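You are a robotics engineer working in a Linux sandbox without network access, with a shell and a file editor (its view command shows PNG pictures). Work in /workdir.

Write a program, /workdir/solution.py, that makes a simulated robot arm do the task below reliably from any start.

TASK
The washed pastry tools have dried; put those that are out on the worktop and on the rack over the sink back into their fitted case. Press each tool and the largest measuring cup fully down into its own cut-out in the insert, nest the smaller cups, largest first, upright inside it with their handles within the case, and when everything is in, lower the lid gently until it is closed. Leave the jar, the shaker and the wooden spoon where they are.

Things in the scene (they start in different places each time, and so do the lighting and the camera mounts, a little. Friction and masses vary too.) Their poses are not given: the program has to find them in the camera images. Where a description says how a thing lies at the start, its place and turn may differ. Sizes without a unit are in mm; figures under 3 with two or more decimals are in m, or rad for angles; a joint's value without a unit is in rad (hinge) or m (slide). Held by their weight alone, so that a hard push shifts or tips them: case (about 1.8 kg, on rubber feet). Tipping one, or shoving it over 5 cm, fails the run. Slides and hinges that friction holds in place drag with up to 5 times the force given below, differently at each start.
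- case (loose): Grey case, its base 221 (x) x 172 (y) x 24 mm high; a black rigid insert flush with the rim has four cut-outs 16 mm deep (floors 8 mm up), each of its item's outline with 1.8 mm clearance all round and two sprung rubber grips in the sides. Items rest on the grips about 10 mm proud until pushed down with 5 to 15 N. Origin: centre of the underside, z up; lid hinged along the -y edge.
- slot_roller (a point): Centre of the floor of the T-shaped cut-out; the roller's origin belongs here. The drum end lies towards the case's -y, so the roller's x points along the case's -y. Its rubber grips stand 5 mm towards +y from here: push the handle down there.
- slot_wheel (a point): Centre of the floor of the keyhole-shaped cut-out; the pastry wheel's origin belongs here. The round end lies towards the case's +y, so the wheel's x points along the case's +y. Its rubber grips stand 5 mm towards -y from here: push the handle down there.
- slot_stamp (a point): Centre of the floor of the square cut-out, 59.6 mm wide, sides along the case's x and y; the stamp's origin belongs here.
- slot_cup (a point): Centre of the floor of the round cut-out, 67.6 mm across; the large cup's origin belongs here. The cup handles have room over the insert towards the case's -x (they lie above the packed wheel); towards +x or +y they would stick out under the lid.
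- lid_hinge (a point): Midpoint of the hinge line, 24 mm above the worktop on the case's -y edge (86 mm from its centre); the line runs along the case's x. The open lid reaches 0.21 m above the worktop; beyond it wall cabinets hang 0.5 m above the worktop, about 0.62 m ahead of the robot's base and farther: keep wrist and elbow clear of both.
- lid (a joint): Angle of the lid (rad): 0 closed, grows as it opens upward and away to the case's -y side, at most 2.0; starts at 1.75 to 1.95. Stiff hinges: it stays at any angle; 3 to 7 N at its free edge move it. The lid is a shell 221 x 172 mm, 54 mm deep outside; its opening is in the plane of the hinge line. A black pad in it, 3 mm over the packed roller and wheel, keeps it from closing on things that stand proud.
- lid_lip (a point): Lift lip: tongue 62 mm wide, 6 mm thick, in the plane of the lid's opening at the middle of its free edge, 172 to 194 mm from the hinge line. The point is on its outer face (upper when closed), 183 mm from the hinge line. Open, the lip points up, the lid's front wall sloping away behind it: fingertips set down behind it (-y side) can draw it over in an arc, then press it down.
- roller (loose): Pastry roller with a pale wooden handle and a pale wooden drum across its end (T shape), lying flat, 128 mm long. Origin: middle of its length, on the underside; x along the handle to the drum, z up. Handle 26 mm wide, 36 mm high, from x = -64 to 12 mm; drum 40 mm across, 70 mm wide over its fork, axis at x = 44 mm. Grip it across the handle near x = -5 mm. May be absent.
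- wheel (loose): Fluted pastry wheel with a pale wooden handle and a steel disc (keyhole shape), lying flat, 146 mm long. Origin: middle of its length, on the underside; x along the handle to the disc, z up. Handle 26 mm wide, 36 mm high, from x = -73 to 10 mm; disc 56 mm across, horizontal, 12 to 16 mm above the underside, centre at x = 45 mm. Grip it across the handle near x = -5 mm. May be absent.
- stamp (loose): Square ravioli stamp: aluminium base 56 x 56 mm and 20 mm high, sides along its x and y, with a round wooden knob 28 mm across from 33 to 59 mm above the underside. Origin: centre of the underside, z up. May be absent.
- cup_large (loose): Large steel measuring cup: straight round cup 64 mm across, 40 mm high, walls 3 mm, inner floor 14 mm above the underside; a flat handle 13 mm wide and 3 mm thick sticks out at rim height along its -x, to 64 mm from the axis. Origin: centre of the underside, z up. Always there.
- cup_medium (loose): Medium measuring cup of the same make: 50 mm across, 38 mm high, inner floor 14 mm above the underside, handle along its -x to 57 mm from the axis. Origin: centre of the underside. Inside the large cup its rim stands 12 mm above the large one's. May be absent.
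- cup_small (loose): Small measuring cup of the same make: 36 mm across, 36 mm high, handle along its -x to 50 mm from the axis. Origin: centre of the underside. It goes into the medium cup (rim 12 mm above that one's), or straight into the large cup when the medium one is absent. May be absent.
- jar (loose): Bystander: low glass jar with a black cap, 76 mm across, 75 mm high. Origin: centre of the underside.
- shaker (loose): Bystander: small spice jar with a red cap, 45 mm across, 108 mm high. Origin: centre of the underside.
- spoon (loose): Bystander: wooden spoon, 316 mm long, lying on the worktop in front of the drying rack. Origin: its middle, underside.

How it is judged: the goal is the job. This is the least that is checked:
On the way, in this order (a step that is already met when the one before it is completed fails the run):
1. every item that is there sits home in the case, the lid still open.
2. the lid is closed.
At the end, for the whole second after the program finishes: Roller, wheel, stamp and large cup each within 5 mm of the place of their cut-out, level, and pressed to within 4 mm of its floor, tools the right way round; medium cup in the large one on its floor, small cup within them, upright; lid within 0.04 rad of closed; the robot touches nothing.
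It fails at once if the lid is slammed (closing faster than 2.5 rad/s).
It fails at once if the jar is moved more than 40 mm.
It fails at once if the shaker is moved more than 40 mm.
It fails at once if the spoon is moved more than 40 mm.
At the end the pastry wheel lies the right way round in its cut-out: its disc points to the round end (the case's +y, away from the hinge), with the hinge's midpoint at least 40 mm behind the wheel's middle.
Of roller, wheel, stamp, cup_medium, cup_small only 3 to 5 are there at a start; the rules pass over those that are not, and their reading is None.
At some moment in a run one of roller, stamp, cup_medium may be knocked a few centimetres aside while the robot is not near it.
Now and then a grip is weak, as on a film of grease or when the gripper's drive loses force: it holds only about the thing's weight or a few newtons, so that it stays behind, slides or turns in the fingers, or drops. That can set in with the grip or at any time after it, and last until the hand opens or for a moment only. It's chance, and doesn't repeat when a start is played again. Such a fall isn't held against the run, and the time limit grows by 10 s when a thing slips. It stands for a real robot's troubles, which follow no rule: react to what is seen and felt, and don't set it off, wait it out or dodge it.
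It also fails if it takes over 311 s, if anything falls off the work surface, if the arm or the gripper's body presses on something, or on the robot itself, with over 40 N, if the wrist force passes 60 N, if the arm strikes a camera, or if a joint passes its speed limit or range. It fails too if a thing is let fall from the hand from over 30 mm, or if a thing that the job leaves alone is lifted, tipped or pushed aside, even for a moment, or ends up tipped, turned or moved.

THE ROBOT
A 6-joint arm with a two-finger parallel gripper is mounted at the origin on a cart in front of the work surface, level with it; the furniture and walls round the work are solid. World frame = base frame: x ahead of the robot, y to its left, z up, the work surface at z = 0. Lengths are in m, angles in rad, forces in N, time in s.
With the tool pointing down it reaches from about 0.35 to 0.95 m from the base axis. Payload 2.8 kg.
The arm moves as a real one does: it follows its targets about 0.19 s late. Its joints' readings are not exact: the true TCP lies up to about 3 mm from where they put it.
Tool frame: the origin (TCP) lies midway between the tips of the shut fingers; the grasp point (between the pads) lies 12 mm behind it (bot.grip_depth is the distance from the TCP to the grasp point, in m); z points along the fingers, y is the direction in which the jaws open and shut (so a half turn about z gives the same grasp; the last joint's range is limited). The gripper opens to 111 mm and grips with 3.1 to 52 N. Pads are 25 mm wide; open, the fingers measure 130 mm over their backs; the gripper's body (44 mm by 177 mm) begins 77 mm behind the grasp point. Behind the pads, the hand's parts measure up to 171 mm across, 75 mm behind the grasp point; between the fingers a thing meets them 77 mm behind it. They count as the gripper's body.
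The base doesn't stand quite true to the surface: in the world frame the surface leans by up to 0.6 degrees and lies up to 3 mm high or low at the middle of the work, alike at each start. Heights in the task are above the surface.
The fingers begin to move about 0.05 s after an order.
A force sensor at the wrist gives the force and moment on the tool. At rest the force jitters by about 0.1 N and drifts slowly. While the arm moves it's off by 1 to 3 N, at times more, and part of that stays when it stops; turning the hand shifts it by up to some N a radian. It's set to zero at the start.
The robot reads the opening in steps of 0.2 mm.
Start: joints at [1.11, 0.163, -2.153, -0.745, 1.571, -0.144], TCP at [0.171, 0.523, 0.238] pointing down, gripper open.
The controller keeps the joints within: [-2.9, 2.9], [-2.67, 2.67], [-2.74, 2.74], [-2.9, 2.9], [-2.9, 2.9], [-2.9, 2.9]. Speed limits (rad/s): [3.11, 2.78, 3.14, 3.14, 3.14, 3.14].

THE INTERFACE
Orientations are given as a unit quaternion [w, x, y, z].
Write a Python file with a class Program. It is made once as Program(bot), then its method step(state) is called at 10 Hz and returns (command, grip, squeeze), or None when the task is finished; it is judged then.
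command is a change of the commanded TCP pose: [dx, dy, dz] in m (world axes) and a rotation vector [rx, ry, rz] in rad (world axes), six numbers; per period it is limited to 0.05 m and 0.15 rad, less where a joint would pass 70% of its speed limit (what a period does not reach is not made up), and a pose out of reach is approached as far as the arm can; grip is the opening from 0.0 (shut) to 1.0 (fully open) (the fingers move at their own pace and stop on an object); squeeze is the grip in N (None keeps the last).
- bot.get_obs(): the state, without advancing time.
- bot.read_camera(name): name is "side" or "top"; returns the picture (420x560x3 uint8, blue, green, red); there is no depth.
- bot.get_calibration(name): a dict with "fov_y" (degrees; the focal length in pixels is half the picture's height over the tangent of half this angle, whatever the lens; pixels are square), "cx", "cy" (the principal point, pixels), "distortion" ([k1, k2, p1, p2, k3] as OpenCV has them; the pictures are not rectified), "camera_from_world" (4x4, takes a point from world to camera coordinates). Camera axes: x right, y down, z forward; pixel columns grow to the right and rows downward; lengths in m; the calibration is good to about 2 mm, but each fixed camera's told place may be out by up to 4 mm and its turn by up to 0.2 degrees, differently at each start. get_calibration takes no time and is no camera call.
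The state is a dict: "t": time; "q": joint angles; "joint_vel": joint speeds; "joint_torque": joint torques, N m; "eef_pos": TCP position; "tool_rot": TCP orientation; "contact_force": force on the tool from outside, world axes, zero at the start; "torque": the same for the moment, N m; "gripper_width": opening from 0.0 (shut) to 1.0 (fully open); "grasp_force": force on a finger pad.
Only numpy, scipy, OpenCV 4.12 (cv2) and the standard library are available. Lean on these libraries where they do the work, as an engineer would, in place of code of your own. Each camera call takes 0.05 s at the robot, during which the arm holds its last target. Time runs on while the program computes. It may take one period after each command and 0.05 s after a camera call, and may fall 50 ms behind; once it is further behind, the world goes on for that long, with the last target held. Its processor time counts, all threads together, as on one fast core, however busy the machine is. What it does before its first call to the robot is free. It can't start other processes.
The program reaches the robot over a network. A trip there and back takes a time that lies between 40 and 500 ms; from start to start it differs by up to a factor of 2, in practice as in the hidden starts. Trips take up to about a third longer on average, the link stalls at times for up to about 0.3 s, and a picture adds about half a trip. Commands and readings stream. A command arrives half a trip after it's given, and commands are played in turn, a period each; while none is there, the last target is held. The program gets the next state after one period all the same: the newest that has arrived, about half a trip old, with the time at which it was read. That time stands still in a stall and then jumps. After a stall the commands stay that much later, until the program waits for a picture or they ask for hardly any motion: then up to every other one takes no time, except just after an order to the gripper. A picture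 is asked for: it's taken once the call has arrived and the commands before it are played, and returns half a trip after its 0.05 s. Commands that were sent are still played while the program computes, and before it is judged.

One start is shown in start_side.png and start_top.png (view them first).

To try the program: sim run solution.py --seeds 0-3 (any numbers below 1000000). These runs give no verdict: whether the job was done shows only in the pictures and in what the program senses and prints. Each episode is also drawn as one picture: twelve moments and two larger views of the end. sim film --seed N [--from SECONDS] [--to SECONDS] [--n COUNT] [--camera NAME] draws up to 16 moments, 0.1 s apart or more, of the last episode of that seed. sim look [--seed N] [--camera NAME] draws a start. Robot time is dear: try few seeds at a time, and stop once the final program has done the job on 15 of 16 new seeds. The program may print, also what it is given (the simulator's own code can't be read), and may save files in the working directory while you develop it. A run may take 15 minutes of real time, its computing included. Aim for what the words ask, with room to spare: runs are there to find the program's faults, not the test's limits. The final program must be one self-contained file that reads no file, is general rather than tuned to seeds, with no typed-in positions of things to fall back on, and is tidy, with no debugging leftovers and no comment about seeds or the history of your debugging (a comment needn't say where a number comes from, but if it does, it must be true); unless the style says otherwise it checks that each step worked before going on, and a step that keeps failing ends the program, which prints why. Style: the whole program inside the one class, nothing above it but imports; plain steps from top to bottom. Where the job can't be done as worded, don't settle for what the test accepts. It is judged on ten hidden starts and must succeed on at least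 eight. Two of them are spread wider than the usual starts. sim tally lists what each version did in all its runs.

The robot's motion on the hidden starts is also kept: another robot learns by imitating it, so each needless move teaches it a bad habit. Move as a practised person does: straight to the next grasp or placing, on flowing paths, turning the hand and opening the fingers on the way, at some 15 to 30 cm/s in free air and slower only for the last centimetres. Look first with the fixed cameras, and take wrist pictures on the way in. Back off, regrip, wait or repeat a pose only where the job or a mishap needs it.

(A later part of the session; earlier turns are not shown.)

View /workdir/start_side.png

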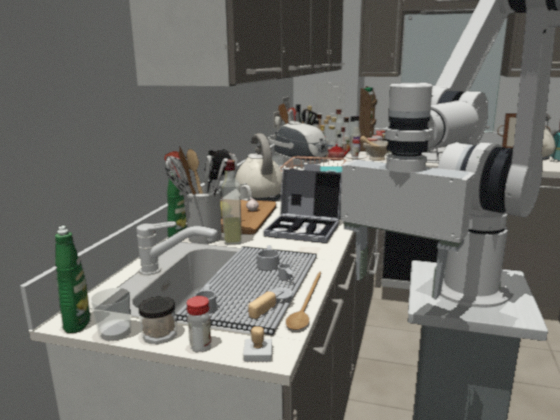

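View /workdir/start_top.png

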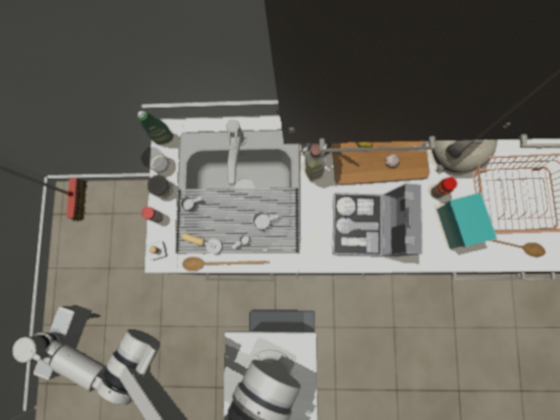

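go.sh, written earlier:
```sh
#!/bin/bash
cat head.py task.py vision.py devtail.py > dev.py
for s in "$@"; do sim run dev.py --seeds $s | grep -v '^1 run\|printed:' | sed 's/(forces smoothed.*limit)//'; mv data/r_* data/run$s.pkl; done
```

```bash
cd /workdir && cat head.py task.py
```

```bash
cd /workdir && cat vision.py; cat go.sh devtail.py ed.py
```

```text
from types import SimpleNamespace

import cv2
import numpy as np
from scipy import ndimage
from scipy.optimize import least_squares
from scipy.spatial import ConvexHull
from scipy.spatial.transform import Rotation


class Program:
    """Packs the pastry tools into their case and closes the lid.

    Things are found by fitting small 3D models to both pictures. The hand is fitted the same way,
    which ties the cameras to the arm's own coordinates. The last millimetres are done by feel.
    A thing's pose is (x, y, z, yaw); the hand's has a fifth number, its tilt about the jaws' axis.
    The steps are generators that yield one command per period.
    """

    CAMERAS = ("top", "side")
    TOOLS = ("stamp", "roller", "wheel")
    # Radius and height.
    CUPS = {"cup_large": (0.032, 0.040), "cup_medium": (0.025, 0.038), "cup_small": (0.018, 0.036)}
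    # Where each item is gripped: place along it, height of the fingertips, width.
    GRIPS = {"roller": (-0.005, 0.020, 0.026), "wheel": (-0.006, 0.020, 0.026), "stamp": (0.0, 0.034, 0.028),
             "cup_large": (0.0, 0.022, 0.064), "cup_medium": (0.0, 0.028, 0.050), "cup_small": (0.0, 0.027, 0.036)}
    # Height of the spot where shut fingertips can press an item down.
    PRESS_SPOTS = {"roller": 0.036, "wheel": 0.036, "stamp": 0.059, "cup_large": 0.014}
    # Place and turn of each cut-out in the case's frame.
    SLOTS = {"roller": (-0.0619, -0.0094, -np.pi / 2), "wheel": (-0.0046, 0.0, np.pi / 2),
             "stamp": (0.0644, -0.0281, 0.0), "cup_large": (0.0647, 0.041, 0.0)}
    # Above the worktop: floors and rim of the cut-outs, top of the rack, underside of what is carried.
    FLOOR, RIM, RACK, CLEAR = 0.008, 0.024, 0.016, 0.076
    PLAY = 0.0018
    # The built-in furniture: stretch of counter searched and rack (x0, x1, y0, y1), tip of the tap.
    AREA, RACK_SPAN, TAP = (0.36, 0.72, -0.50, 0.48), (0.425, 0.675, -0.10, 0.35), (0.648, 0.122, 0.146)
    STROKE, CARRY_SQUEEZE, PRESS_SQUEEZE = 0.111, 18.0, 30.0
    UP = np.array([0, 0, 1.0, 0, 0])

    def __init__(self, bot):
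        cv2.setNumThreads(1)
        self.build_models()
        self.bot = bot
        self.told = {name: bot.get_calibration(name) for name in self.CAMERAS}
        self.correction = np.zeros(14)
        self.camera = self.corrected(self.correction)
        self.sightings, self.ties = {name: [] for name in self.CAMERAS}, []
        self.state = self.goal = self.case = self.first_views = self.views = None
        self.opening, self.squeeze = self.STROKE, self.CARRY_SQUEEZE
        self.loose, self.packed, self.mistaken = {}, {}, []
        self.felt_offset = np.zeros(2)
        self.job = self.pack_and_close()

    def step(self, state):
        self.state = state
        try:
            return next(self.job, None)
        except RuntimeError as reason:
            print(f"Stopped: {reason}.")
            return None

    # ------------------------------------------------------------------ the job

    def pack_and_close(self):
        self.goal = self.hand_pose()
        self.survey()
        for name in (*self.TOOLS, *self.CUPS):
            yield from self.pack(name)
        yield from self.close_lid()
        print(f"Packed {', '.join(self.packed)}; the lid is closed.")

    def survey(self):
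        """First look: line the cameras up with the hand and with each other, and find everything."""
        views = self.first_views = self.views = self.look()
        self.sight_hand(views)
        self.case = self.find_case(views)
        self.tie(views, self.case_edges, self.case)
        self.loose = self.find_tools(views, self.TOOLS)
        for name, pose in self.loose.items():
            self.tie(views, lambda p, camera: self.item_edges(name, p, camera), pose)
        self.loose.update({name: pose for name, (pose, odds) in self.find_cups(views).items() if odds > 1})

    def pack(self, name):
        for _ in range(6):
            pose = self.locate(name)
            if name not in self.loose:
                return
            if pose is None:
                yield from self.stand_back(far=True)
                pose = self.locate(name)
            if pose is None:
                raise RuntimeError(f"the {name} is no longer to be seen")
            grasp, home_yaw = self.choose_grasp(name, pose)
            self.note(name, pose, grasp)
            held = yield from self.pick(name, pose, grasp)
            if held is not None and (yield from self.place(name, held, home_yaw)):
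                del self.loose[name]
                return
            self.note('FAILED')
            yield from self.stand_back(far=name not in self.loose)
        raise RuntimeError(f"the {name} could not be packed in six tries")

    def locate(self, name):
        """The item's pose in the last pictures, or None if it is not to be seen."""
        if name in self.CUPS:
            cups = self.find_cups(self.views)
            self.note('cups', {n: round(float(c[1]), 1) for n, c in cups.items()})
            to_come = list(self.CUPS)[::-1].index(name)
            must_be_there = name == "cup_large" or len(self.packed) + to_come < 4
            found = {n: pose for n, (pose, odds) in cups.items()
                     if odds > 1 or (n == name and (odds > -2.8 or must_be_there))}
        elif name in self.loose and self.views is not self.first_views:
            found = self.find_tools(self.views, self.loose)
        else:
            found = self.loose
        for n in found:
            if n in self.loose and np.linalg.norm((found[n] - self.loose[n])[:2]) > .008: self.note('MOVED', n, found[n] - self.loose[n])
        self.loose.update(found)
        return found.get(name)

    def stand_back(self, far):
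        """After a mishap: take the hand out of both cameras' way and look again."""
        y = self.goal[1]
        spot = [0.30, 0.25, 0.28] if far or y < -0.08 else [0.50, max(y - 0.25, -0.22), 0.13]
        yaw = self.goal[3] + self.wrist_angle([*spot, self.goal[3]])
        yaw -= np.clip(yaw - self.goal[3], -2.6, 2.6)
        yield from self.travel(np.r_[spot, yaw, 0], spot[2], overlap=0.3)
        yield from self.settle()
        self.views = self.look()

    def outer_cup(self):
        return [name for name in self.CUPS if name in self.packed][-1]

    def home(self, name, yaw):
        """The pose where an item belongs, given its turn relative to the case."""
        if name in self.SLOTS:
            place = self.to_world(self.case, [[*self.SLOTS[name][:2], 0]])[0, :2] + self.felt_offset
            return np.r_[place, self.worktop(place) + self.FLOOR, self.case[3] + yaw]
        return np.r_[self.packed[self.outer_cup()][:3] + [0, 0, 0.014], self.case[3] + yaw]

    def choose_grasp(self, name, pose):
        """The hand's pose on an item and the item's turn in the case: clear of obstacles, with least turning."""
        along, height, width = self.GRIPS[name]
        centre = self.to_world(pose, [[along, 0, height]])[0]
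        if name == "stamp":
            skews, home_yaws = [0, np.pi / 2], np.arange(4) * np.pi / 2
        elif name in self.CUPS:
            skews, home_yaws = [-0.5, -0.25, 0, 0.25, 0.5], [0.1]
        else:
            skews, home_yaws = [0], [self.SLOTS[name][2]]
        reach = width / 2 + 0.012
        fingers = self.grid([-0.0125, 0, 0.0125], [-reach - 0.009, -reach, reach, reach + 0.009], [0])
        body = self.grid([-0.022, 0, 0.022], np.linspace(-0.0885, 0.0885, 13), [-0.085])
        options = []
        for skew, half_turns, tilt, home_yaw in self.grid(skews, range(-2, 3), [0, -0.2, 0.2, -0.4, 0.4], home_yaws):
            grasp = np.r_[centre, self.wrap(pose[3]) + skew + half_turns * np.pi, tilt]
            release = np.r_[self.home(name, home_yaw + skew + half_turns * np.pi), tilt]
            release[3] += self.wrist_angle(release) - self.wrap(self.wrist_angle(release))
            if max(abs(self.wrist_angle(grasp)), abs(self.wrist_angle(release))) > 2.7:
                continue
            turn = self.orientation(grasp)
            grasp[:3] += 0.008 * (turn.apply([0, 0, 1]) + [0, 0, 1 + abs(tilt)])
            gaps = [self.tap_distance(turn.apply(body) + grasp[:3]).min() - 0.012]
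            gaps += [self.item_distance(other, place, turn.apply(fingers) + grasp[:3]).min() - 0.004
                     for other, place in {**self.loose, **self.packed}.items() if other != name]
            by_lid = self.orientation(release).apply(np.r_[body, body * [1, 1, 2.1]]) + release[:3]
            _, y, z = self.to_local(self.case, by_lid).T
            gaps.append((y + 0.086 + 0.17 * (z + height - self.RIM)).min() - 0.02)
            cost = (abs(grasp[3] - self.goal[3]) + abs(release[3] - grasp[3]) + 25 * abs(tilt)
                    + 8 * abs(skew) * (name in self.CUPS) - 2000 * np.minimum(gaps, 0).sum())
            options.append((cost, grasp, release[3] - grasp[3] + pose[3] - self.case[3]))
        return min(options, key=lambda option: option[0])[1:]

    def pick(self, name, pose, grasp):
        """Grip an item; returns its pose relative to the hand, or None if it was not caught."""
        width = self.GRIPS[name][2]
        self.squeeze = self.CARRY_SQUEEZE
        may_be_knocked = name in ("roller", "stamp", "cup_medium")
        for command in self.travel(grasp, self.CLEAR + 0.018, opening=width + 0.024):
            yield command
            if may_be_knocked and np.linalg.norm((self.goal - grasp)[:2]) < 0.015:
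                may_be_knocked = False
                if not self.still_there(name, pose):
                    return None
        yield from self.grip(name)
        self.note('width', self.state["gripper_width"] * self.STROKE)
        if not self.holding(name):
            if name in self.CUPS and self.fit_cup(self.views, name, pose)[1] < 1:
                self.mistaken.append((name, self.loose.pop(name)))
            yield from self.release(width + 0.024)
            return None
        hand = self.hand_pose()
        if name in self.SLOTS:
            self.sight_hand(self.look())
        refined = (self.fit_cup if name in self.CUPS else self.fit_tool)(self.views, name, pose)[0]
        # The jaws centre the item, and turn a handle into line with them.
        yaw = refined[3] - hand[3] if name == "stamp" else pose[3] - grasp[3]
        self.note('held', self.to_local(hand, [refined[:3]])[0] * 1000, yaw)
        return np.r_[self.to_local(hand, [refined[:3]])[0] * [1, 0, 1], yaw]

    def place(self, name, held, home_yaw):
        """Carry the held item to the case and seat it; False if it has to be fetched again."""
        depth = self.RIM - self.FLOOR if name in self.SLOTS else self.CUPS[self.outer_cup()][1] - 0.014
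        grasp, seat = self.goal, self.hand_for(self.home(name, home_yaw), held)
        for command in self.travel(seat + (depth + 0.005) * self.UP, self.CLEAR - held[2]):
            yield command
            if not self.holding(name):
                break
        yield from self.settle()
        if np.linalg.norm((self.goal - seat)[:2]) > 0.002:
            return False
        if name in self.SLOTS and self.holding(name):
            self.squeeze = self.PRESS_SQUEEZE
            views = self.look()
            self.sight_hand(views)
            self.case = self.fit_case(self.first_views, self.case)
            if name in self.CUPS:
                held = self.cup_in_hand(views[1], name, held)
            self.note('case', self.case * 1000)
        home, zero = self.home(name, home_yaw), self.wrench()
        seat = self.hand_for(home, held)
        entered = yield from self.find_opening(name, held, home, depth, zero)
        seated = entered and (yield from self.push_in(name, held, seat[2], zero))
        self.note('seat', entered, seated, (self.hand_pose() - seat)[:3] * 1000, (self.wrench() - zero)[:3])
        if entered and self.hand_pose()[2] < seat[2] + 0.009:
            home[:2], seat[:2] = self.item_pose(held)[:2], self.hand_pose()[:2]
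        elif self.holding(name) and (yield from self.put_back(name, grasp)):
            return False
        yield from self.release(self.GRIPS[name][2] + 0.010)
        if not seated and not (yield from self.make_sure(name, seat, home[2], grasp)):
            return False
        self.packed[name] = home
        if name != "cup_small":
            self.views = self.look()
        return True

    def find_opening(self, name, held, home, depth, zero):
        """Lower the item past the rim. If it catches, the side it is felt on tells which way to shift it."""
        sprung = name in self.SLOTS
        play = self.PLAY if sprung else self.CUPS[self.outer_cup()][0] - 0.003 - self.CUPS[name][0]
        border, _ = self.outline(name, 0.0)
        spread = [0.8 * play, 0.8 * play, 0, {"stamp": 0.03, "roller": 0.006, "wheel": 0.006}.get(name, 0)]
        openings = np.random.default_rng(0).standard_t(3, (2000, 4)) * spread
        belief, shift, central = np.ones(len(openings)), np.zeros(4), 0

        def overlap(offsets):
            return self.outline_distance(name, self.to_world(offsets, border)) - play

        for attempt in range(7):
            if not self.holding(name):
                return False
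            pose = np.r_[self.to_world(home, [shift[:3]])[0], home[3] + shift[3]]
            rim = self.hand_for(pose, held) + depth * self.UP
            yield from self.glide(rim + 0.002 * self.UP, 0.025)
            if attempt:
                yield from self.settle(least=5)
            reached = yield from self.feel_down(rim[2] - 0.0043, 0.005 if sprung else 0.008, 2.5, zero)
            if reached:
                self.felt_offset += 0.4 * (pose - home)[:2] * sprung
                return self.holding(name)
            sunk = rim[2] - self.hand_pose()[2]
            felt = self.wrench() - zero
            for _ in range(2):
                yield self.command(rim + 0.003 * self.UP)
                felt = max(felt, self.wrench() - zero, key=lambda wrench: wrench[2])
            touch = self.to_local([0, 0, 0, pose[3]], [self.lever(felt, pose[:3] + [0, 0, depth]) / felt[2]])[0]
            self.note('caught', shift * 1000, round(sunk * 1000, 1), touch * 1000, felt[:3])
            central += np.linalg.norm(touch) < 0.012
            if central == 2:                # it hangs low in the fingers and already rests on the rubber grips
                return True
            # Keep the openings that explain the touch. An item that sank in a little is nearly there.
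            over = overlap(shift - openings)
            resting = over > 0
            middle = resting @ border / np.maximum(resting.sum(1, keepdims=True), 1)
            miss = np.minimum(np.where(resting, np.linalg.norm(border - touch, axis=1), 1).min(1) + 0.005,
                              np.linalg.norm(middle - touch, axis=1))
            belief *= np.where(resting.any(1), np.exp(-(miss / 0.018) ** 2 / 2) + 0.01, 0.001)
            belief *= np.where((over.max(1) < 0.0022) == (sunk > 0.0015), 1, 0.2)
            likely = openings[np.searchsorted(belief.cumsum(), (np.arange(50) + 0.5) / 50 * belief.sum())]
            shift = min([likely.mean(0), *likely],
                        key=lambda s: np.tanh(overlap(s - likely).max(1) / 0.001).sum())
        return False

    def push_in(self, name, held, floor, zero):
        """Push the entered item down; True once it is firm at the height of the floor."""
        if name not in self.SLOTS:
            if (yield from self.feel_down(floor + 0.003, 0.03, 3, zero, overrun=0.001)):
                yield from self.feel_down(floor - 0.001, 0.004, 2, zero)
            return self.hand_pose()[2] < floor + 0.002

        def pivot():
            return self.to_world(self.item_pose(held), [[self.GRIPS[name][0], 0, 0.006]])[0]

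        free = yield from self.feel_down(floor + 0.003, 0.008, 27, zero, overrun=0.002, pivot=pivot)
        free = free and (yield from self.feel_down(floor - 0.0025, 0.003, 18, zero))
        return not free and self.hand_pose()[2] < floor + 0.002

    def make_sure(self, name, seat, floor, grasp):
        """After a slip over its place: feel whether the item is home, and take it out again if it is jammed."""
        proud = 0.0
        if name in self.SLOTS:
            proud = yield from self.press_with_fingertips(name, seat, floor)
            self.note('proud', proud)
            if proud < 0.002:
                return proud > -0.003
        self.opening = self.GRIPS[name][2] + 0.016
        yield from self.settle(least=5)
        yield from self.glide(seat + (proud + 0.020) * self.UP, 0.06)
        yield from self.feel_down(seat[2] + proud + 0.002, 0.008, 4, self.wrench(), overrun=0.001)
        yield from self.grip(name)
        there = self.holding(name)
        if there and name in self.SLOTS:
            yield from self.put_back(name, grasp)
        yield from self.release(self.GRIPS[name][2] + 0.016)
        return there and name not in self.SLOTS

    def press_with_fingertips(self, name, seat, floor):
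        """Press an item down with the shut fingers; returns how proud it still stands."""
        top = floor + self.PRESS_SPOTS[name]
        above = np.r_[seat[:2], max(top, floor + 0.040) + 0.024, seat[3], 0]
        yield from self.glide(above, 0.12)
        yield from self.settle()
        self.opening = 0.0
        yield from self.settle(least=5)
        zero = self.wrench()
        yield from self.glide(np.r_[seat[:2], top + 0.019, seat[3], 0], 0.06)
        if (yield from self.feel_down(top + 0.003, 0.006, 22, zero, overrun=0.001)):
            yield from self.feel_down(top - 0.004, 0.002, 17, zero)
        proud = self.hand_pose()[2] - top
        yield from self.glide(above, 0.12)
        return proud

    def put_back(self, name, grasp):
        """Set the held item down where it was picked up; False if it stays behind in the case."""
        yield from self.glide(self.goal + 0.025 * self.UP, 0.04)
        yield from self.settle()
        if not self.holding(name):
            return False
        self.squeeze = self.CARRY_SQUEEZE
        yield from self.travel(grasp + 0.018 * self.UP, self.CLEAR + self.GRIPS[name][1] + 0.012)
        yield from self.settle()
        yield from self.feel_down(grasp[2] + 0.002, 0.008, 4, self.wrench(), overrun=0.001)
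        yield from self.release(self.GRIPS[name][2] + 0.024)
        return True

    def close_lid(self):
        """Set the shut fingertips down behind the lip, draw it over in an arc and press it shut."""
        yaws = self.case[3] + np.pi * np.arange(-1, 2)
        yaw = min((y for y in yaws if abs(self.wrist_angle([*(self.case[:3] - [0, 0.05, 0]), y])) < 2.6),
                  key=lambda y: abs(y - self.goal[3]))

        def on_lip(angle):
            s, c = np.sin(angle), np.cos(angle)
            tip = [0, 0.186 * c - 0.012 * s - 0.086, 0.186 * s + 0.006 * c + self.RIM]
            return np.r_[self.to_world(self.case, [tip])[0], yaw, 0]

        for _ in range(2):
            angle, pace = 2.05, 0.0
            self.note('lid', angle)
            yield from self.travel(on_lip(angle), 0.24, opening=0.0, overlap=0.3)
            zero = self.wrench()
            while angle > 0.012 and np.linalg.norm((self.wrench() - zero)[:3]) < 25:
                pace = min(pace + 0.01, 0.055, 0.002 + 0.15 * angle)
                angle -= pace
                yield self.command(on_lip(angle))
            if angle <= 0.012:
                yield from self.feel_down(on_lip(0)[2] - 0.004, 0.003, 10, zero)
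            gap = self.hand_pose()[2] - on_lip(0)[2]
            self.note('lid down', gap, self.wrench() - zero)
            yield from self.glide(self.hand_pose() + [0, 0.03, 0.05, 0, 0], 0.12)
            yield from self.settle()
            if abs(gap) < 0.003:
                return
        raise RuntimeError(f"the lid does not close: the fingertips stop {1000 * gap:.0f} mm from its closed height")

    # ------------------------------------------------------------------ the arm

    @staticmethod
    def orientation(hand):
        return Rotation.from_euler("ZYX", [hand[3], hand[4], np.pi])

    @staticmethod
    def wrist_angle(hand):
        """The last joint's angle for an upright hand."""
        return np.arctan2(hand[1], hand[0]) - np.arcsin(0.079 / np.hypot(hand[0], hand[1])) - hand[3]

    def hand_pose(self):
        yaw, tilt, _ = Rotation.from_quat(self.state["tool_rot"], scalar_first=True).as_euler("ZYX")
        rough = self.state["q"][0] - self.state["q"][5]
        return np.r_[self.state["eef_pos"], rough + self.wrap(yaw - rough), tilt]

    def item_pose(self, held):
        hand = self.hand_pose()[:4]
        return np.r_[self.to_world(hand, [held[:3]])[0], hand[3] + held[3]]

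    def hand_for(self, pose, held):
        """The hand's pose that brings the held item to a pose."""
        yaw = pose[3] - held[3]
        return np.r_[self.to_world(np.r_[pose[:3], yaw], [-held[:3]])[0], yaw, self.goal[4]]

    def holding(self, name):
        return abs(self.state["gripper_width"] * self.STROKE - self.GRIPS[name][2]) < 0.005

    def wrench(self):
        return np.r_[self.state["contact_force"], self.state["torque"]]

    def lever(self, wrench, point):
        """Upward force times its level offset from a point; the sensor sits 0.2 m behind the TCP."""
        sensor = self.state["eef_pos"] - 0.2 * self.orientation(self.goal).apply([0, 0, 1])
        moment = wrench[3:] + np.cross(sensor - point, wrench[:3])
        return np.array([-moment[1], moment[0], 0])

    def command(self, goal):
        turn = (self.orientation(goal) * self.orientation(self.goal).inv()).as_rotvec()
        change, self.goal = np.r_[goal[:3] - self.goal[:3], turn], np.array(goal)
        return change, self.opening / self.STROKE, self.squeeze

    def settle(self, least=0):
        """Hold the goal until the arm has come to rest on it."""
        for k in range(15):
            near = np.linalg.norm(self.state["eef_pos"] - self.goal[:3]) < 0.0025
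            if k >= least and near and np.abs(self.state["joint_vel"]).max() < 0.015:
                return
            yield self.command(self.goal)

    def grip(self, name):
        """Close the fingers as the hand arrives, and grip again if the grip feels weak."""
        for _ in range(10):
            if np.linalg.norm(self.state["eef_pos"] - self.goal[:3]) < 0.005:
                break
            yield self.command(self.goal)
        for attempt in range(3):
            if attempt:
                self.note('WEAK')
                self.opening = self.GRIPS[name][2] + 0.012
                yield from self.settle(least=4)
            self.opening = 0.0
            for k in range(20):
                before = self.state
                yield self.command(self.goal)
                still = self.state["t"] > before["t"] and abs(self.state["gripper_width"] - before["gripper_width"]) < 0.005
                if k >= 2 and still and (self.state["grasp_force"] > 0.1 or self.state["gripper_width"] < 0.1):
                    break
            if not self.holding(name) or self.state["grasp_force"] > 0.4 * self.squeeze:
                return

    def release(self, opening):
        """Take the load off and open the fingers."""
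        self.opening = opening
        eased = np.r_[self.state["eef_pos"] + [0, 0, 0.003], self.goal[3:]]
        for _ in range(2):
            yield self.command(eased)

    @staticmethod
    def ease(share):
        share = np.clip(share, 0, 1)
        return share * share * (3 - 2 * share)

    def glide(self, goal, speed):
        start = self.goal
        periods = int(10 * max(np.linalg.norm((goal - start)[:3]) / speed, np.linalg.norm((goal - start)[3:]) / 0.9)) + 1
        for k in range(1, periods + 1):
            yield self.command(start + (goal - start) * self.ease(k / periods))

    def travel(self, goal, height, opening=None, overlap=0.4):
        """Rise to a height, cross over and come down on the goal, in one arch."""
        start = self.goal
        change = goal - start
        excess = max(0, start[2] - max(height, goal[2], 0.12))
        height = max(height, start[2] - excess, goal[2])
        rise, fall = ((0.35 + climb / 0.25) * (climb > 0.003) + 0.01 for climb in (height - start[2], height - goal[2]))
        cross = 0.3 + max(np.linalg.norm(change[:2]) / 0.24, np.linalg.norm(change[3:]) / 1.0)
        set_off = rise * (1 - overlap)
        sink = set_off + cross - fall * overlap
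        # Between rack and case the path bows towards the robot, clear of the bottles at the back.
        bow = max(0, (start[0] + goal[0]) / 2 - 0.555) * ((start[1] + 0.15) * (goal[1] + 0.15) < 0)
        for t in np.arange(0.1, sink + fall + 0.1, 0.1):
            share = self.ease((t - set_off) / cross)
            pose = start + share * change
            pose[0] -= bow * np.sin(np.pi * share)
            pose[2] = start[2] + max(0, height - start[2]) * self.ease(t / rise) - excess * share
            pose[2] -= (height - goal[2]) * self.ease((t - sink) / fall)
            if opening is not None and t > rise:
                self.opening = opening
            yield self.command(pose)

    def feel_down(self, z, speed, limit, zero, overrun=0.01, pivot=None):
        """Go down until the hand is at z (True) or the upward force passes the limit (False).

        The hand gives way to side forces, and to loads that lie off the pivot if one is given.
        The goal runs ahead of the lagging arm; once it is past z by the overrun it only creeps.
        """
        stamp = None
        for _ in range(150):
            felt, goal, height = self.wrench() - zero, self.goal.copy(), self.state["eef_pos"][2]
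            if felt[2] > limit or np.linalg.norm(felt[:3]) > 33:
                goal[2] = height + 0.001
                yield self.command(goal)
                return False
            if height <= z:
                return True
            if self.state["t"] != stamp:
                goal[:2] += np.clip(0.00004 * (felt[:2] - np.clip(felt[:2], -2, 2)), -0.0004, 0.0004)
                goal[2] -= 0.1 * (speed if goal[2] - 0.1 * speed > z - overrun else min(speed, 0.003))
                lever = self.lever(felt, pivot()) if pivot else np.zeros(3)
                if max(0.25, 0.02 * felt[2]) < np.linalg.norm(lever) < 0.1 * felt[2]:
                    goal[:3] += [0, 0, 0.05 * speed] - 0.0003 * lever / np.linalg.norm(lever)
            stamp = self.state["t"]
            yield self.command(goal)
        return False
```

```text

    # ------------------------------------------------------------------ geometry and models

    @staticmethod
    def wrap(angle):
        return (angle + np.pi) % (2 * np.pi) - np.pi

    @staticmethod
    def to_world(pose, points):
        """Points (n, 3) of a thing, for one pose (4,) or for many (m, 4)."""
        pose, (x, y, z) = np.asarray(pose)[..., None, :], np.asarray(points, float).T
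        c, s = np.cos(pose[..., 3]), np.sin(pose[..., 3])
        return np.stack([c * x - s * y, s * x + c * y, z + 0 * c], -1) + pose[..., :3]

    def to_local(self, pose, points):
        return self.to_world([0, 0, 0, -pose[3]], np.asarray(points) - pose[:3])

    @staticmethod
    def grid(*axes):
        return np.stack(np.meshgrid(*axes, indexing="ij"), -1).reshape(-1, len(axes)).astype(float)

    @staticmethod
    def ring(radius, z, count=32):
        a = np.arange(count) * 2 * np.pi / count
        return np.c_[radius * np.cos(a), radius * np.sin(a), z + 0 * a]

    @staticmethod
    def solid(look, *points_mm):
        """A convex part. Its look is "wood", "plain", or None if it only hides other parts."""
        hull = ConvexHull(np.vstack(points_mm) / 1000)
        face, corner = np.nonzero(hull.neighbors > np.arange(len(hull.simplices))[:, None])
        ends = [hull.points[hull.simplices[face, (corner + k) % 3]] for k in (1, 2)]
        return SimpleNamespace(look=look, planes=hull.equations, ends=ends, points=hull.points,
                               faces=(face, hull.neighbors[face, corner]))

    def build_models(self):
        box, ring, solid = self.grid, self.ring, self.solid
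        ball = np.vstack([ring(np.cos(a), np.sin(a), 12) for a in np.linspace(-1.5, 1.5, 7)])

        def handle(x0, x1, r=7):
            core = box([x0 + r, x1 - r], [r - 13, 13 - r], [r, 36 - r])
            return solid("wood", *(core[:, None] + r * ball))

        drum = np.vstack([ring(20, -30), ring(20, 30)])[:, [0, 2, 1]] + [44, 0, 20]
        self.models = {
            "roller": [handle(-64, 12), solid("wood", drum)],
            "wheel": [handle(-73, 10), solid("plain", np.vstack([ring(28, 13), ring(28, 15)]) + [45, 0, 0])],
            "stamp": [solid("wood", ring(9, 20), ring(14, 36), ring(14, 54), ring(12, 57.5), ring(9, 59)),
                      solid("plain", box([-28, 28], [-28, 28], [0, 20]))],
        }
        for name, (radius, height) in self.CUPS.items():
            r, h = 1000 * radius, 1000 * height
            self.models[name] = [solid("plain", ring(r, 0), ring(r, h)),
                                 solid("plain", box([-r - 32, -r], [-6.5, 6.5], [h - 3, h]))]
        self.hand = [solid("plain", box([-22.1, 22.1], [-88.8, 88.8], [96.2, 183])),
                     solid(None, ring(32, 183), ring(32, 245))]

    def outline_distance(self, name, points):
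        """Signed distance of points in an item's frame from its outline seen from above."""
        x, y = points[..., 0], points[..., 1]

        def rectangle(x0, x1, half_width):
            return np.maximum(np.maximum(x0 - x, x - x1), np.abs(y) - half_width)

        if name == "roller":
            return np.minimum(rectangle(-0.064, 0.044, 0.013), rectangle(0.024, 0.064, 0.035))
        if name == "wheel":
            return np.minimum(rectangle(-0.073, 0.045, 0.013), np.hypot(x - 0.045, y) - 0.028)
        if name == "stamp":
            return rectangle(-0.028, 0.028, 0.028)
        return np.hypot(x, y) - self.CUPS[name][0]

    def item_distance(self, name, pose, points):
        """Level distance of points from an item, a cup's handle included."""
        local = self.to_local(pose, points)
        distance = self.outline_distance(name, local)
        if name in self.CUPS:
            x, y = np.abs(local[:, :2] + [self.CUPS[name][0] + 0.016, 0]).T
            distance = np.minimum(distance, np.maximum(x - 0.016, y - 0.0065))
        return distance

    def tap_distance(self, points):
        x, y, z = (points - self.TAP).T
        return np.maximum(np.hypot(np.minimum(x - 0.014, 0), y) - 0.014, z)

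    def outline(self, name, margin):
        """Points about 3 mm apart at a margin round an item's outline, and their outward normals."""
        points = self.grid(np.arange(-0.081, 0.082, 0.003), np.arange(-0.0405, 0.041, 0.003), [0])
        off = self.outline_distance(name, points) - margin
        points, off = points[np.abs(off) < 0.0015], off[np.abs(off) < 0.0015]
        normals = np.stack([self.outline_distance(name, points + d) - self.outline_distance(name, points - d)
                            for d in 1e-5 * np.eye(3)], -1)
        normals /= np.linalg.norm(normals, axis=1, keepdims=True)
        return points - off[:, None] * normals, normals

    @staticmethod
    def hidden(parts, points, eye):
        """Which points lie behind any of the parts; all are in the same frame."""
        behind = np.zeros(len(points), bool)
        for part in parts:
            slope = (eye - points) @ part.planes[:, :3].T + 1e-12
            t = -(points @ part.planes[:, :3].T + part.planes[:, 3] + 0.0002) / slope
            behind |= np.where(slope < 0, t, 0).max(1) < np.where(slope > 0, t, 1).min(1)
        return behind

    def model_edges(self, parts, pose, camera):
        """The edges of a model that a camera sees: points, directions, and whether they are wood."""
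        eye = self.to_local(pose, [self.camera[camera].eye])[0]
        points, directions, wooden = [], [], []
        for part in (p for p in parts if p.look):
            facing = part.planes @ np.r_[eye, 1] > 0
            f, g = part.faces
            sharp = (part.planes[f, :3] * part.planes[g, :3]).sum(1) < 0.3
            shown = (facing[f] ^ facing[g]) | (facing[f] & sharp & (part.look == "plain"))
            start, span = part.ends[0][shown], (part.ends[1] - part.ends[0])[shown]
            length = np.linalg.norm(span, axis=1)
            along = np.arange(0.001, length.sum() - 0.0001, 0.0025)
            k = np.searchsorted(length.cumsum(), along)
            points.append(start[k] + span[k] * ((length.cumsum()[k] - along) / length[k])[:, None])
            directions.append(span[k] / length[k, None])
            wooden.append(np.full(len(k), part.look == "wood"))
        points, directions, wooden = map(np.concatenate, (points, directions, wooden))
        seen = ~self.hidden(parts, points, eye)
        return points[seen], directions[seen], wooden[seen]

    def case_edges(self, pose, camera):
        """The borders of the pale floors that a camera sees in the empty cut-outs."""
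        points, directions = [], []
        for name in self.SLOTS:
            slot = np.insert(self.SLOTS[name], 2, 0)
            eye = self.to_local(slot, self.to_local(pose, [self.camera[camera].eye]))[0]
            border, normals = self.outline(name, self.PLAY)
            for z, other in ((self.RIM, self.FLOOR), (self.FLOOR, self.RIM)):
                edge = border + [0, 0, z]
                seen = self.outline_distance(name, edge + (eye - edge) * (other - z) / (eye[2] - z)) < self.PLAY
                points.append(self.to_world(slot, edge[seen]))
                directions.append(self.to_world([0, 0, 0, slot[3]], np.cross([0, 0, 1], normals[seen])))
        points = np.vstack(points)
        return points, np.vstack(directions), np.zeros(len(points), bool)

    # ------------------------------------------------------------------ cameras

    def corrected(self, correction):
        """Both cameras with turn, place and focal length corrected, in units of their likely error."""
        cameras = {}
        for name, c in zip(self.CAMERAS, correction.reshape(2, 7)):
            told = self.told[name]
            pose = np.asarray(told["camera_from_world"])
            turn = cv2.Rodrigues(0.0022 * c[:3])[0]
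            rotation, shift = turn @ pose[:3, :3], turn @ pose[:3, 3] + 0.003 * c[3:6]
            cameras[name] = SimpleNamespace(
                rotation=rotation, shift=shift, eye=-rotation.T @ shift, k1=told["distortion"][0],
                focal=210 / np.tan(np.radians(told["fov_y"]) / 2) * (1 + 0.004 * c[6]),
                centre=np.array([told["cx"], told["cy"]]))
        return cameras

    @staticmethod
    def unproject(camera, pixels, z):
        u = (pixels - camera.centre) / camera.focal
        u /= 1 + camera.k1 * (u ** 2).sum(1, keepdims=True)
        rays = np.c_[u, np.ones(len(u))] @ camera.rotation
        return camera.eye + rays * ((z - camera.eye[2]) / rays[:, 2])[:, None]

    @staticmethod
    def project(camera, points):
        p = points @ camera.rotation.T + camera.shift
        u = p[..., :2] / p[..., 2:]
        return u * (1 + camera.k1 * (u[..., :1] ** 2 + u[..., 1:] ** 2)) * camera.focal + camera.centre

    @staticmethod
    def sample(image, pixels):
        table = pixels.astype(np.float32).reshape(-1, pixels.shape[-2], 2)
        values = cv2.remap(image, table, None, cv2.INTER_CUBIC, borderMode=cv2.BORDER_REPLICATE)
        return values.reshape(pixels.shape[:-1] + image.shape[2:])

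    def seen_at(self, view, image, points):
        return self.sample(image, self.project(self.camera[view.name], points))

    def look(self):
        pictures = [self.bot.read_camera(name) for name in self.CAMERAS]
        self.state = self.bot.get_obs()
        return [self.prepare(name, picture) for name, picture in zip(self.CAMERAS, pictures)]

    def prepare(self, name, picture):
        """A picture's brightness, wood, gradients, grain, fine texture, and what may screen a cup."""
        blue, green, red = cv2.split(picture.astype(np.float32))
        grey = (blue + green + red) / 3
        view = SimpleNamespace(name=name, log=np.log(grey + 10))
        view.wood = np.clip(((red - blue) / (red + 10) - 0.18) / 0.12, 0, 1) * (green > 0.6 * red)
        view.dx, view.dy, gx, gy = (cv2.Scharr(image, -1, k, 1 - k, scale=1 / 32)
                                    for image in (cv2.merge([blue, green, red, red - blue]), view.log) for k in (1, 0))
        view.grain = cv2.merge([gx * gx - gy * gy, 2 * gx * gy]) / (gx * gx + gy * gy + 0.015 ** 2)[..., None]
        view.texture = cv2.GaussianBlur(np.abs(cv2.Laplacian(cv2.GaussianBlur(grey, (0, 0), 0.5), -1)), (0, 0), 0.8)
        cap = ((red > 1.5 * green) & (red > 70)).astype(np.float32)
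        view.screen = np.maximum(view.wood, cv2.dilate(cap, np.ones((40, 3)), anchor=(1, 38)))
        view.bars = self.over_rack(view, view.texture, 50)
        return view

    def plan_view(self, view, image, z, step):
        """The searched area at height z, resampled on a square grid, and the grid's points."""
        xs, ys = np.arange(*self.AREA[:2], step), np.arange(*self.AREA[2:], step)
        points = self.grid(xs, ys, [z]).reshape(len(xs), len(ys), 3)
        return self.seen_at(view, image, points), points

    # ------------------------------------------------------------------ fitting

    def edge_strength(self, view, edges, poses, shifts=0.0):
        """How well the picture's edges bear out a model's, for each pose or each shift in pixels."""
        points, directions, wooden = edges
        camera = self.camera[view.name]
        pixels = self.project(camera, self.to_world(poses, points))
        along = self.project(camera, self.to_world(poses, points + 0.001 * directions)) - pixels
        length = np.hypot(along[..., 0], along[..., 1])
        along = (along / length[..., None]).astype(np.float32)
        pixels = pixels + shifts
        across = (self.sample(view.dx, pixels) * along[..., 1:] - self.sample(view.dy, pixels) * along[..., :1]) ** 2
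        contrast = np.where(wooden, across[..., 3], (across[..., 0] + across[..., 1] + across[..., 2]) / 3)
        return (np.arcsinh(np.sqrt(contrast) / 6) * length).sum(-1) / length.sum(-1)

    def climb(self, score, start, steps, rounds=4):
        """Maximise a score that rates many candidates at once, on ever finer grids."""
        best = np.array(start, float)
        for k in range(rounds):
            reach = [0, -1, 1, -2, 2] if k == 0 else [0, -1, 1]
            tries = best + self.grid(*[np.multiply(reach, s / 2 ** k) if s else [0] for s in steps])
            scores = score(tries)
            best = tries[scores.argmax()]
        return best, scores.max()

    def fit_edges(self, views, edges_for, pose, steps, rounds=5):
        edges = [edges_for(pose, view.name) for view in views]
        return self.climb(lambda poses: np.mean([self.edge_strength(v, e, poses) for v, e in zip(views, edges)], 0),
                          pose, steps, rounds)

    def sight_hand(self, views):
        """Correct the cameras by where they see the resting, upright hand."""
        state = self.state
        turn = Rotation.from_quat(state["tool_rot"], scalar_first=True).as_matrix()
        if turn[2, 2] > -0.9999:
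            return
        pose = np.r_[state["eef_pos"] - 0.17 * (turn[:, 2] + [0, 0, 1]), np.arctan2(turn[1, 0], turn[0, 0])]
        arm = [0, 0, 0, state["q"][0] - pose[3]]
        wrist = self.to_world(arm, np.vstack([self.ring(27.6, 255.5), self.ring(27.6, 296)]) + [0, -1, 0])
        link = self.to_world(arm, self.grid([-260, -25], [-40, 40], [205, 273]))
        parts = self.hand + [self.solid("plain", wrist), self.solid(None, link)]
        for view in views:
            edges = self.model_edges(parts, pose, view.name)
            if view.name == "top":          # of the wrist, only its top stands out from above
                edges = [e[np.abs(edges[0][:, 2] - 0.245) > 0.05] for e in edges]
            middle = self.to_world(pose, edges[0]).mean(0)
            shift = self.pixel_shift(view, edges, pose, 2 if self.sightings[view.name] else 5)
            self.sightings[view.name].append(np.r_[middle, self.project(self.camera[view.name], middle) + shift])
        self.calibrate()

    def pixel_shift(self, view, edges, pose, reach):
        """How far, within the reach, a thing lies in the picture from where it is expected."""
        def score(shifts):
            return self.edge_strength(view, edges, pose, shifts[:, None])

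        coarse = self.grid(*[np.arange(-reach, reach + 1)] * 2)
        return self.climb(score, coarse[score(coarse).argmax()], (0.3, 0.3))[0]

    def tie(self, views, edges_for, pose):
        """Correct the cameras so that they agree about a thing of known height."""
        middle = pose[:3] + [0, 0, 0.02]
        pixels = [self.project(self.camera[v.name], middle) + self.pixel_shift(v, edges_for(pose, v.name), pose, 3)
                  for v in views]
        self.ties.append(np.r_[pixels[0], pixels[1], middle[2]])
        self.calibrate()

    def calibrate(self):
        sightings = {name: np.array(rows) for name, rows in self.sightings.items()}
        ties = np.reshape(self.ties, (-1, 5))

        def misfit(correction):
            cameras = self.corrected(correction)
            errors = [self.project(cameras[name], rows[:, :3]) - rows[:, 3:] for name, rows in sightings.items()]
            tied = self.unproject(cameras["top"], ties[:, :2], ties[:, 4])
< truncated lines 279-297 >
... > best[0]:
                best = (match.max(), np.r_[points.reshape(-1, 3)[match.argmax()], yaw])
        return best

    def find_case(self, views):
        def template(points):
            floors = np.min([self.outline_distance(name, self.to_local(np.insert(slot, 2, 0), points))
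                             for name, slot in self.SLOTS.items()], 0) < 0.001
            insert = (np.abs(points[:, :2]) < [0.105, 0.081]).all(1) & ~floors
            return floors / floors.sum() - insert / insert.sum()

        plan, points = self.plan_view(views[0], views[0].log, 0.014, 0.004)
        match, pose = self.match_turning(plan - plan.mean(), points, template, np.arange(-0.9, 0.9, 0.05))
        if match < 0.25:
            raise RuntimeError("the open case is not to be seen")
        pose[2] = self.worktop(pose)
        return self.fit_case(views[:1], pose)

    def fit_case(self, views, pose):
        for step in (0.002, 0.0005):
            pose, _ = self.fit_edges(views, self.case_edges, pose, (step, step, 0, 10 * step), rounds=3)
        return pose

    def item_edges(self, name, pose, camera):
        edges = self.model_edges(self.models[name], pose, camera)
        if name == "stamp" and camera == "top":     # from above its base hardly differs from the worktop
            return tuple(e[edges[2]] for e in edges)
        return edges

    def fit_tool(self, views, name, pose, step=0.0015):
        return self.fit_edges(views, lambda p, camera: self.item_edges(name, p, camera), pose,
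                              (step, step, 0, 25 * step))

    def support(self, point):
        """Height of the surface that a loose thing at this place lies on."""
        if self.case is not None and (np.abs(self.to_local(self.case, [[*point[:2], 0]])[0, :2]) < [0.11, 0.086]).all():
            return self.worktop(point) + self.RIM
        x0, x1, y0, y1 = self.RACK_SPAN
        return self.worktop(point) + self.RACK * (x0 < point[0] < x1 and y0 < point[1] < y1)

    @staticmethod
    def worktop(point):
        """Height of the slightly leaning worktop as the arm reads it."""
        return -0.0037 + 0.0037 * point[0] + 0.0008 * point[1]

    def standing(self, point, height, yaw=0.0):
        """Pose of a thing whose part at the given height the top camera sees in line with the point."""
        camera, z = self.camera["top"], self.support(point)
        return np.r_[self.unproject(camera, self.project(camera, point[None, :3]), z + height)[0, :2], z, yaw]

    def find_tools(self, views, names):
        """Poses of those of the named tools that lie about, found by their wooden parts."""
        plan, points = self.plan_view(views[0], views[0].wood, 0.040, 0.004)
        blobs, _ = ndimage.label(plan > 0.5)
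        for k, (rows, columns) in enumerate(ndimage.find_objects(blobs), 1):
            if rows.stop == len(plan):      # the cutting board behind the case
                plan[ndimage.binary_dilation(blobs == k)] = 0
        found = {}

        def rub_out(name, pose):
            near = self.outline_distance(name, self.to_local(pose, points.reshape(-1, 3))) < 0.008
            plan[near.reshape(plan.shape)] = 0

        for name, pose in self.packed.items():
            rub_out(name, pose)
        for name in (n for n in ("roller", "wheel", "stamp") if n in names):     # largest first
            def template(p):
                x, y = p[:, 0], np.abs(p[:, 1])
                off = {"roller": np.minimum(np.maximum(np.abs(x + 0.026) - 0.038, y - 0.013),
                                            np.maximum(np.abs(x - 0.044) - 0.020, y - 0.030)),
                       "wheel": np.maximum(np.abs(x) - 0.0415, y - 0.013),
                       "stamp": np.hypot(x, y) - 0.014}[name]
                inner, outer = off < 0, (off > 0.007) & (off < 0.016)
                return inner / inner.sum() - 2 * outer / outer.sum()

            yaws = {"roller": np.arange(0, 2 * np.pi, 0.13), "wheel": np.arange(0, np.pi, 0.13), "stamp": [0]}[name]
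            match, rough = self.match_turning(plan, points, template, yaws)
            if match < {"roller": 0.73, "wheel": 0.55, "stamp": 0.53}[name]:
                continue
            fits = []
            for turn in {"roller": [0], "wheel": [0, np.pi], "stamp": np.arange(6) * np.pi / 12}[name]:
                pose = self.standing(rough, 0.043 if name == "stamp" else 0.020, rough[3] + turn)
                pose[:3] = self.to_world(pose, [[0.0315 * (name == "wheel"), 0, 0]])[0]
                pose, score = self.fit_tool(views, name, pose, 0.002)
                if name == "wheel":         # the disc is the end that covers the rack's bars
                    disc = self.to_world(pose, np.vstack([self.ring(r, 0.016) for r in (0.01, 0.018)]) + [0.045, 0, 0])
                    barred = np.mean([np.log(self.seen_at(v, v.texture, disc) + 1).mean() for v in views])
                    score -= 0.3 * barred
                fits.append((score, pose))
            pose, score = self.fit_tool(views, name, max(fits, key=lambda fit: fit[0])[1])
            if name == "stamp" or match + score > 1.85:
                found[name] = pose
                rub_out(name, pose)
        return found

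    def aligned(self, view, pixels, along):
        """From -1 to 1: how well the picture's grain at the pixels runs in the given directions."""
        twice = 2 * np.arctan2(along[..., 1], along[..., 0])
        grain = self.sample(view.grain, pixels)
        return -grain[..., 0] * np.cos(twice) - grain[..., 1] * np.sin(twice)

    def over_rack(self, view, image, percentile):
        x0, x1, y0, y1 = self.RACK_SPAN
        spots = self.grid(np.linspace(x0 + 0.02, x1 - 0.02, 23), np.linspace(y0 + 0.02, y1 - 0.05, 12), [self.RACK])
        return np.percentile(self.seen_at(view, image, spots), percentile)

    def cup_cues(self, view, name, poses):
        """Signs of a cup of this size at each of some nearby poses, one column per sign."""
        radius, height = self.CUPS[name]
        camera, middle = self.camera[view.name], poses[:, :3].mean(0)
        out, up = self.ring(1, 0, 24), np.array([0, 0, 1.0])
        around = np.cross(up, out)
        moved = (self.project(camera, poses[:, :3] + up * 0.025) - self.project(camera, middle + up * 0.025))[:, None]

        def at(image, points):
            return self.sample(image, self.project(camera, middle + points) + moved)

        def edge(points, directions):
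            pixels = self.project(camera, middle + points)
            along = self.project(camera, middle + points + 0.001 * directions) - pixels
            return self.aligned(view, pixels + moved, along).mean(1)

        if view.name == "top":      # a dark ring of wall, with round edges inside it
            lean = out @ (camera.eye - middle) / camera.eye[2]
            wall = radius + np.where(lean > 0, lean * height / 2, lean * (height - 0.014) / 2 - 0.003)
            wall = out * wall[:, None] + up * height
            inner, dark, outer = (at(view.log, wall + d * out) for d in (-0.007, 0, 0.007))
            return np.c_[edge(wall - 0.007 * out, around), edge(out * (radius - 0.004) + up * height, around),
                         np.tanh((inner + outer - 2 * dark) / 0.25).mean(1), np.tanh((outer - dark) / 0.1).mean(1)]

        # From the side: an even wall under a bright rim, with the rack's bars beside it.
        toward = (camera.eye - middle) * [1, 1, 0] / np.linalg.norm((camera.eye - middle)[:2])
        across = np.cross(up, toward)
        near, far = out @ toward > 0.2, out @ toward < -0.2
        a, z = self.grid(np.linspace(0.005 - radius, radius - 0.005, 7), np.linspace(0.005, height - 0.008, 4)).T
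        wall = np.outer(a, across) + np.outer(np.sqrt(radius ** 2 - a ** 2), toward) + np.outer(z, up)
        uneven = np.tanh(np.abs(np.diff(at(view.log, wall).reshape(-1, 7, 4))) / 0.06).mean((1, 2))
        a, z = self.grid([-1, 1], np.linspace(0.006, height - 0.004, 6)).T
        flank, lift = np.outer(a, across), np.outer(z, up)
        barred, beside = (np.clip(at(view.texture, points) / view.bars, 0.3, 1).mean(1)
                          for points in (wall, flank * (radius + 0.004) + lift))
        circle = out * (radius - 0.0015) + up * height
        under, rim, over = (at(view.log, circle + d * up) for d in (-0.004, 0, 0.004))
        screened = at(view.screen, np.r_[wall, circle]).mean(1)
        return np.c_[uneven, barred, beside, screened, np.tanh((2 * rim - under - over) / 0.1)[:, near].mean(1),
                     np.tanh((rim - under) / 0.06)[:, far].mean(1), edge(circle[far] - 0.0025 * up, around[far]),
                     edge(out[near] * radius, around[near]), edge(flank * (radius - 0.001) + lift, up)]

    def cup_score(self, views, name, poses):
        """Log odds of a cup at each pose."""
        weights = {"top": [2.7, 5.2, 3.1, 5.7], "side": [-2.4, -1.5, 2.4, -2.4, 2.8, 1.1, 3.6, 2.3, 1.5]}
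        return sum(self.cup_cues(v, name, poses) @ weights[v.name] for v in views) - 10 - 80 * self.CUPS[name][0]

    def fit_cup(self, views, name, pose):
        return self.climb(lambda poses: self.cup_score(views, name, poses), pose, (0.0015, 0.0015, 0, 0))

    def handle_yaw(self, views, name, pose):
        """A cup's turn, from the bright strip of its handle."""
        radius, height = self.CUPS[name]
        poses = pose * [1, 1, 1, 0] + self.grid([0], [0], [0], np.arange(-np.pi, np.pi, 0.05))
        line = self.grid(-radius - np.linspace(0.005, 0.028, 9), [0], [height])
        score = 0
        for view in views:
            middle, border = (self.project(self.camera[view.name], self.to_world(poses, line + [0, y, 0]))
                              for y in (0, 0.0065))
            along = middle[:, -1:] - middle[:, :1]
            normal = along[..., ::-1] * [1, -1] / np.linalg.norm(along, axis=-1, keepdims=True)
            half = np.abs(((border - middle) * normal).sum(-1, keepdims=True))
            left, strip, right = (self.sample(view.log, middle + k * (half + 1.5) * normal) for k in (-1, 0, 1))
            edges = sum(self.aligned(view, middle + k * (half + 0.3) * normal, along) for k in (-1, 1))
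            bright = np.clip(strip - self.over_rack(view, view.log, 75), -0.2, 0.1)
            score = score + (np.tanh((2 * strip - left - right) / 0.25) + 0.4 * edges + 3.5 * bright).mean(1)
        return poses[score.argmax(), 3]

    def find_cups(self, views):
        """(pose, log odds) of the likeliest place for each cup not yet packed, no two in one place."""
        x0, x1, y0, y1 = self.RACK_SPAN
        tile = self.grid(np.arange(-7, 8) / 300, np.arange(-7, 8) / 300, [0], [0])
        middles = self.grid(np.arange(x0 + 0.025, x1, 0.05), np.arange(y0 - 0.075, y1 + 0.05, 0.05))
        tiles = [tile + [x, y, self.support([x, y]), 0] for x, y in middles]
        poses, fits = np.vstack(tiles), []

        def doubt(name, at):
            """Cups are seldom at the rack's edge or off it, and never where the fingers found none."""
            inside = np.minimum(at[:, :2] - [x0, y0], [x1, y1] - at[:, :2]).min(1)
            x, y, _ = self.to_local(self.case, at[:, :3]).T
            barred = (np.abs(x) < 0.125) & (np.abs(y) < 0.10)
            if name in self.loose:          # it may have dropped on the case; only the round cut-outs deceive
                barred &= np.minimum(np.hypot(x - 0.065, y - 0.041), np.hypot(x + 0.005, y - 0.045)) < 0.012
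            for other, place in self.mistaken:
                barred |= (other == name) & (np.linalg.norm((at - place)[:, :2], axis=1) < 0.015)
            return np.clip((0.028 - inside) * 300, 0, 4) + 100 * barred

        for name in (n for n in self.CUPS if n not in self.packed):
            scores = np.concatenate([self.cup_score(views, name, t) for t in tiles]) - doubt(name, poses)
            for _ in range(3):
                best = poses[scores.argmax()]
                pose, score = self.fit_cup(views, name, best)
                fits.append((name, pose, score - doubt(name, pose[None])[0]))
                scores[np.linalg.norm(poses - best, axis=1) < 0.03] = -np.inf
        found = {}
        for name, pose, score in sorted(fits, key=lambda fit: -fit[2]):
            if name not in found and all(np.linalg.norm((pose - p)[:2]) > 0.036 for p, _ in found.values()):
                found[name] = (np.r_[pose[:2], self.support(pose), self.handle_yaw(views, name, pose)], score)
        return found

    def still_there(self, name, pose):
        """Whether a new side picture shows the item where the last one did."""
        views = self.views[1], self.prepare("side", self.bot.read_camera("side"))
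        if name in self.CUPS:
            before, now = (self.cup_score([view], name, pose[None])[0] for view in views)
            self.note('still', now - before)
            return now > before - 6
        wood = np.vstack([(part.points + part.points.mean(0)) / 2 for part in self.models[name] if part.look == "wood"])
        before, now = (self.seen_at(view, view.wood, self.to_world(pose, wood)).mean() for view in views)
        self.note('still', now, before)
        return now > 0.7 * before

    def cup_in_hand(self, view, name, held):
        """The held cup's pose relative to the hand, corrected by its outline in the side view."""
        pose, along = self.item_pose(held), self.to_world([0, 0, 0, self.goal[3]], [[1, 0, 0]])[0]
        edges = self.model_edges(self.models[name][:1], pose, view.name)
        edges = [e[edges[0][:, 2] < 0.03] for e in edges]
        slide, _ = self.climb(lambda s: self.edge_strength(view, edges, pose + s * np.r_[along, 0]), [0], [0.001])
        self.note('slide', slide * 1000)
        return held + [0.6 * slide[0], 0, 0, 0]
#!/bin/bash
cat head.py task.py vision.py devtail.py > dev.py
for s in "$@"; do sim run dev.py --seeds $s | grep -v '^1 run\|printed:' | sed 's/(forces smoothed.*limit)//'; mv data/r_* data/run$s.pkl; done


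Base = Program
import pickle, time
np.set_printoptions(suppress=True, precision=3, linewidth=200)
class Program(Base):
    PROBE = True
    def __init__(s, bot):
        s.D = dict(log=[], pics=[], notes=[]); s.fn = 'data/r_%d.pkl' % time.time_ns()
        super().__init__(bot); s.f = open(s.fn, 'wb'); s.put('cal', s.told)
    def put(s, k, v):
        pickle.dump((k, v), s.f); s.f.flush()
    def note(s, *a):
        print('%.1f' % s.state['t'], *a); s.put('note', (s.state['t'],) + a)
    def prepare(s, name, picture):
        s.put('pic', dict(name=name, img=picture, st=s.state, corr=s.correction, packed=dict(s.packed), loose=dict(s.loose), case=s.case))
        return super().prepare(name, picture)
    def step(s, st):
        r = super().step(st); s.put('log', dict(st, goal=s.goal.copy(), op=s.opening, sq=s.squeeze)); return r
def edit(f,*pairs):
    s=open(f).read()
    for a,b in pairs:
        assert s.count(a)==1,(a,s.count(a))
        s=s.replace(a,b)
    open(f,'w').write(s)
```

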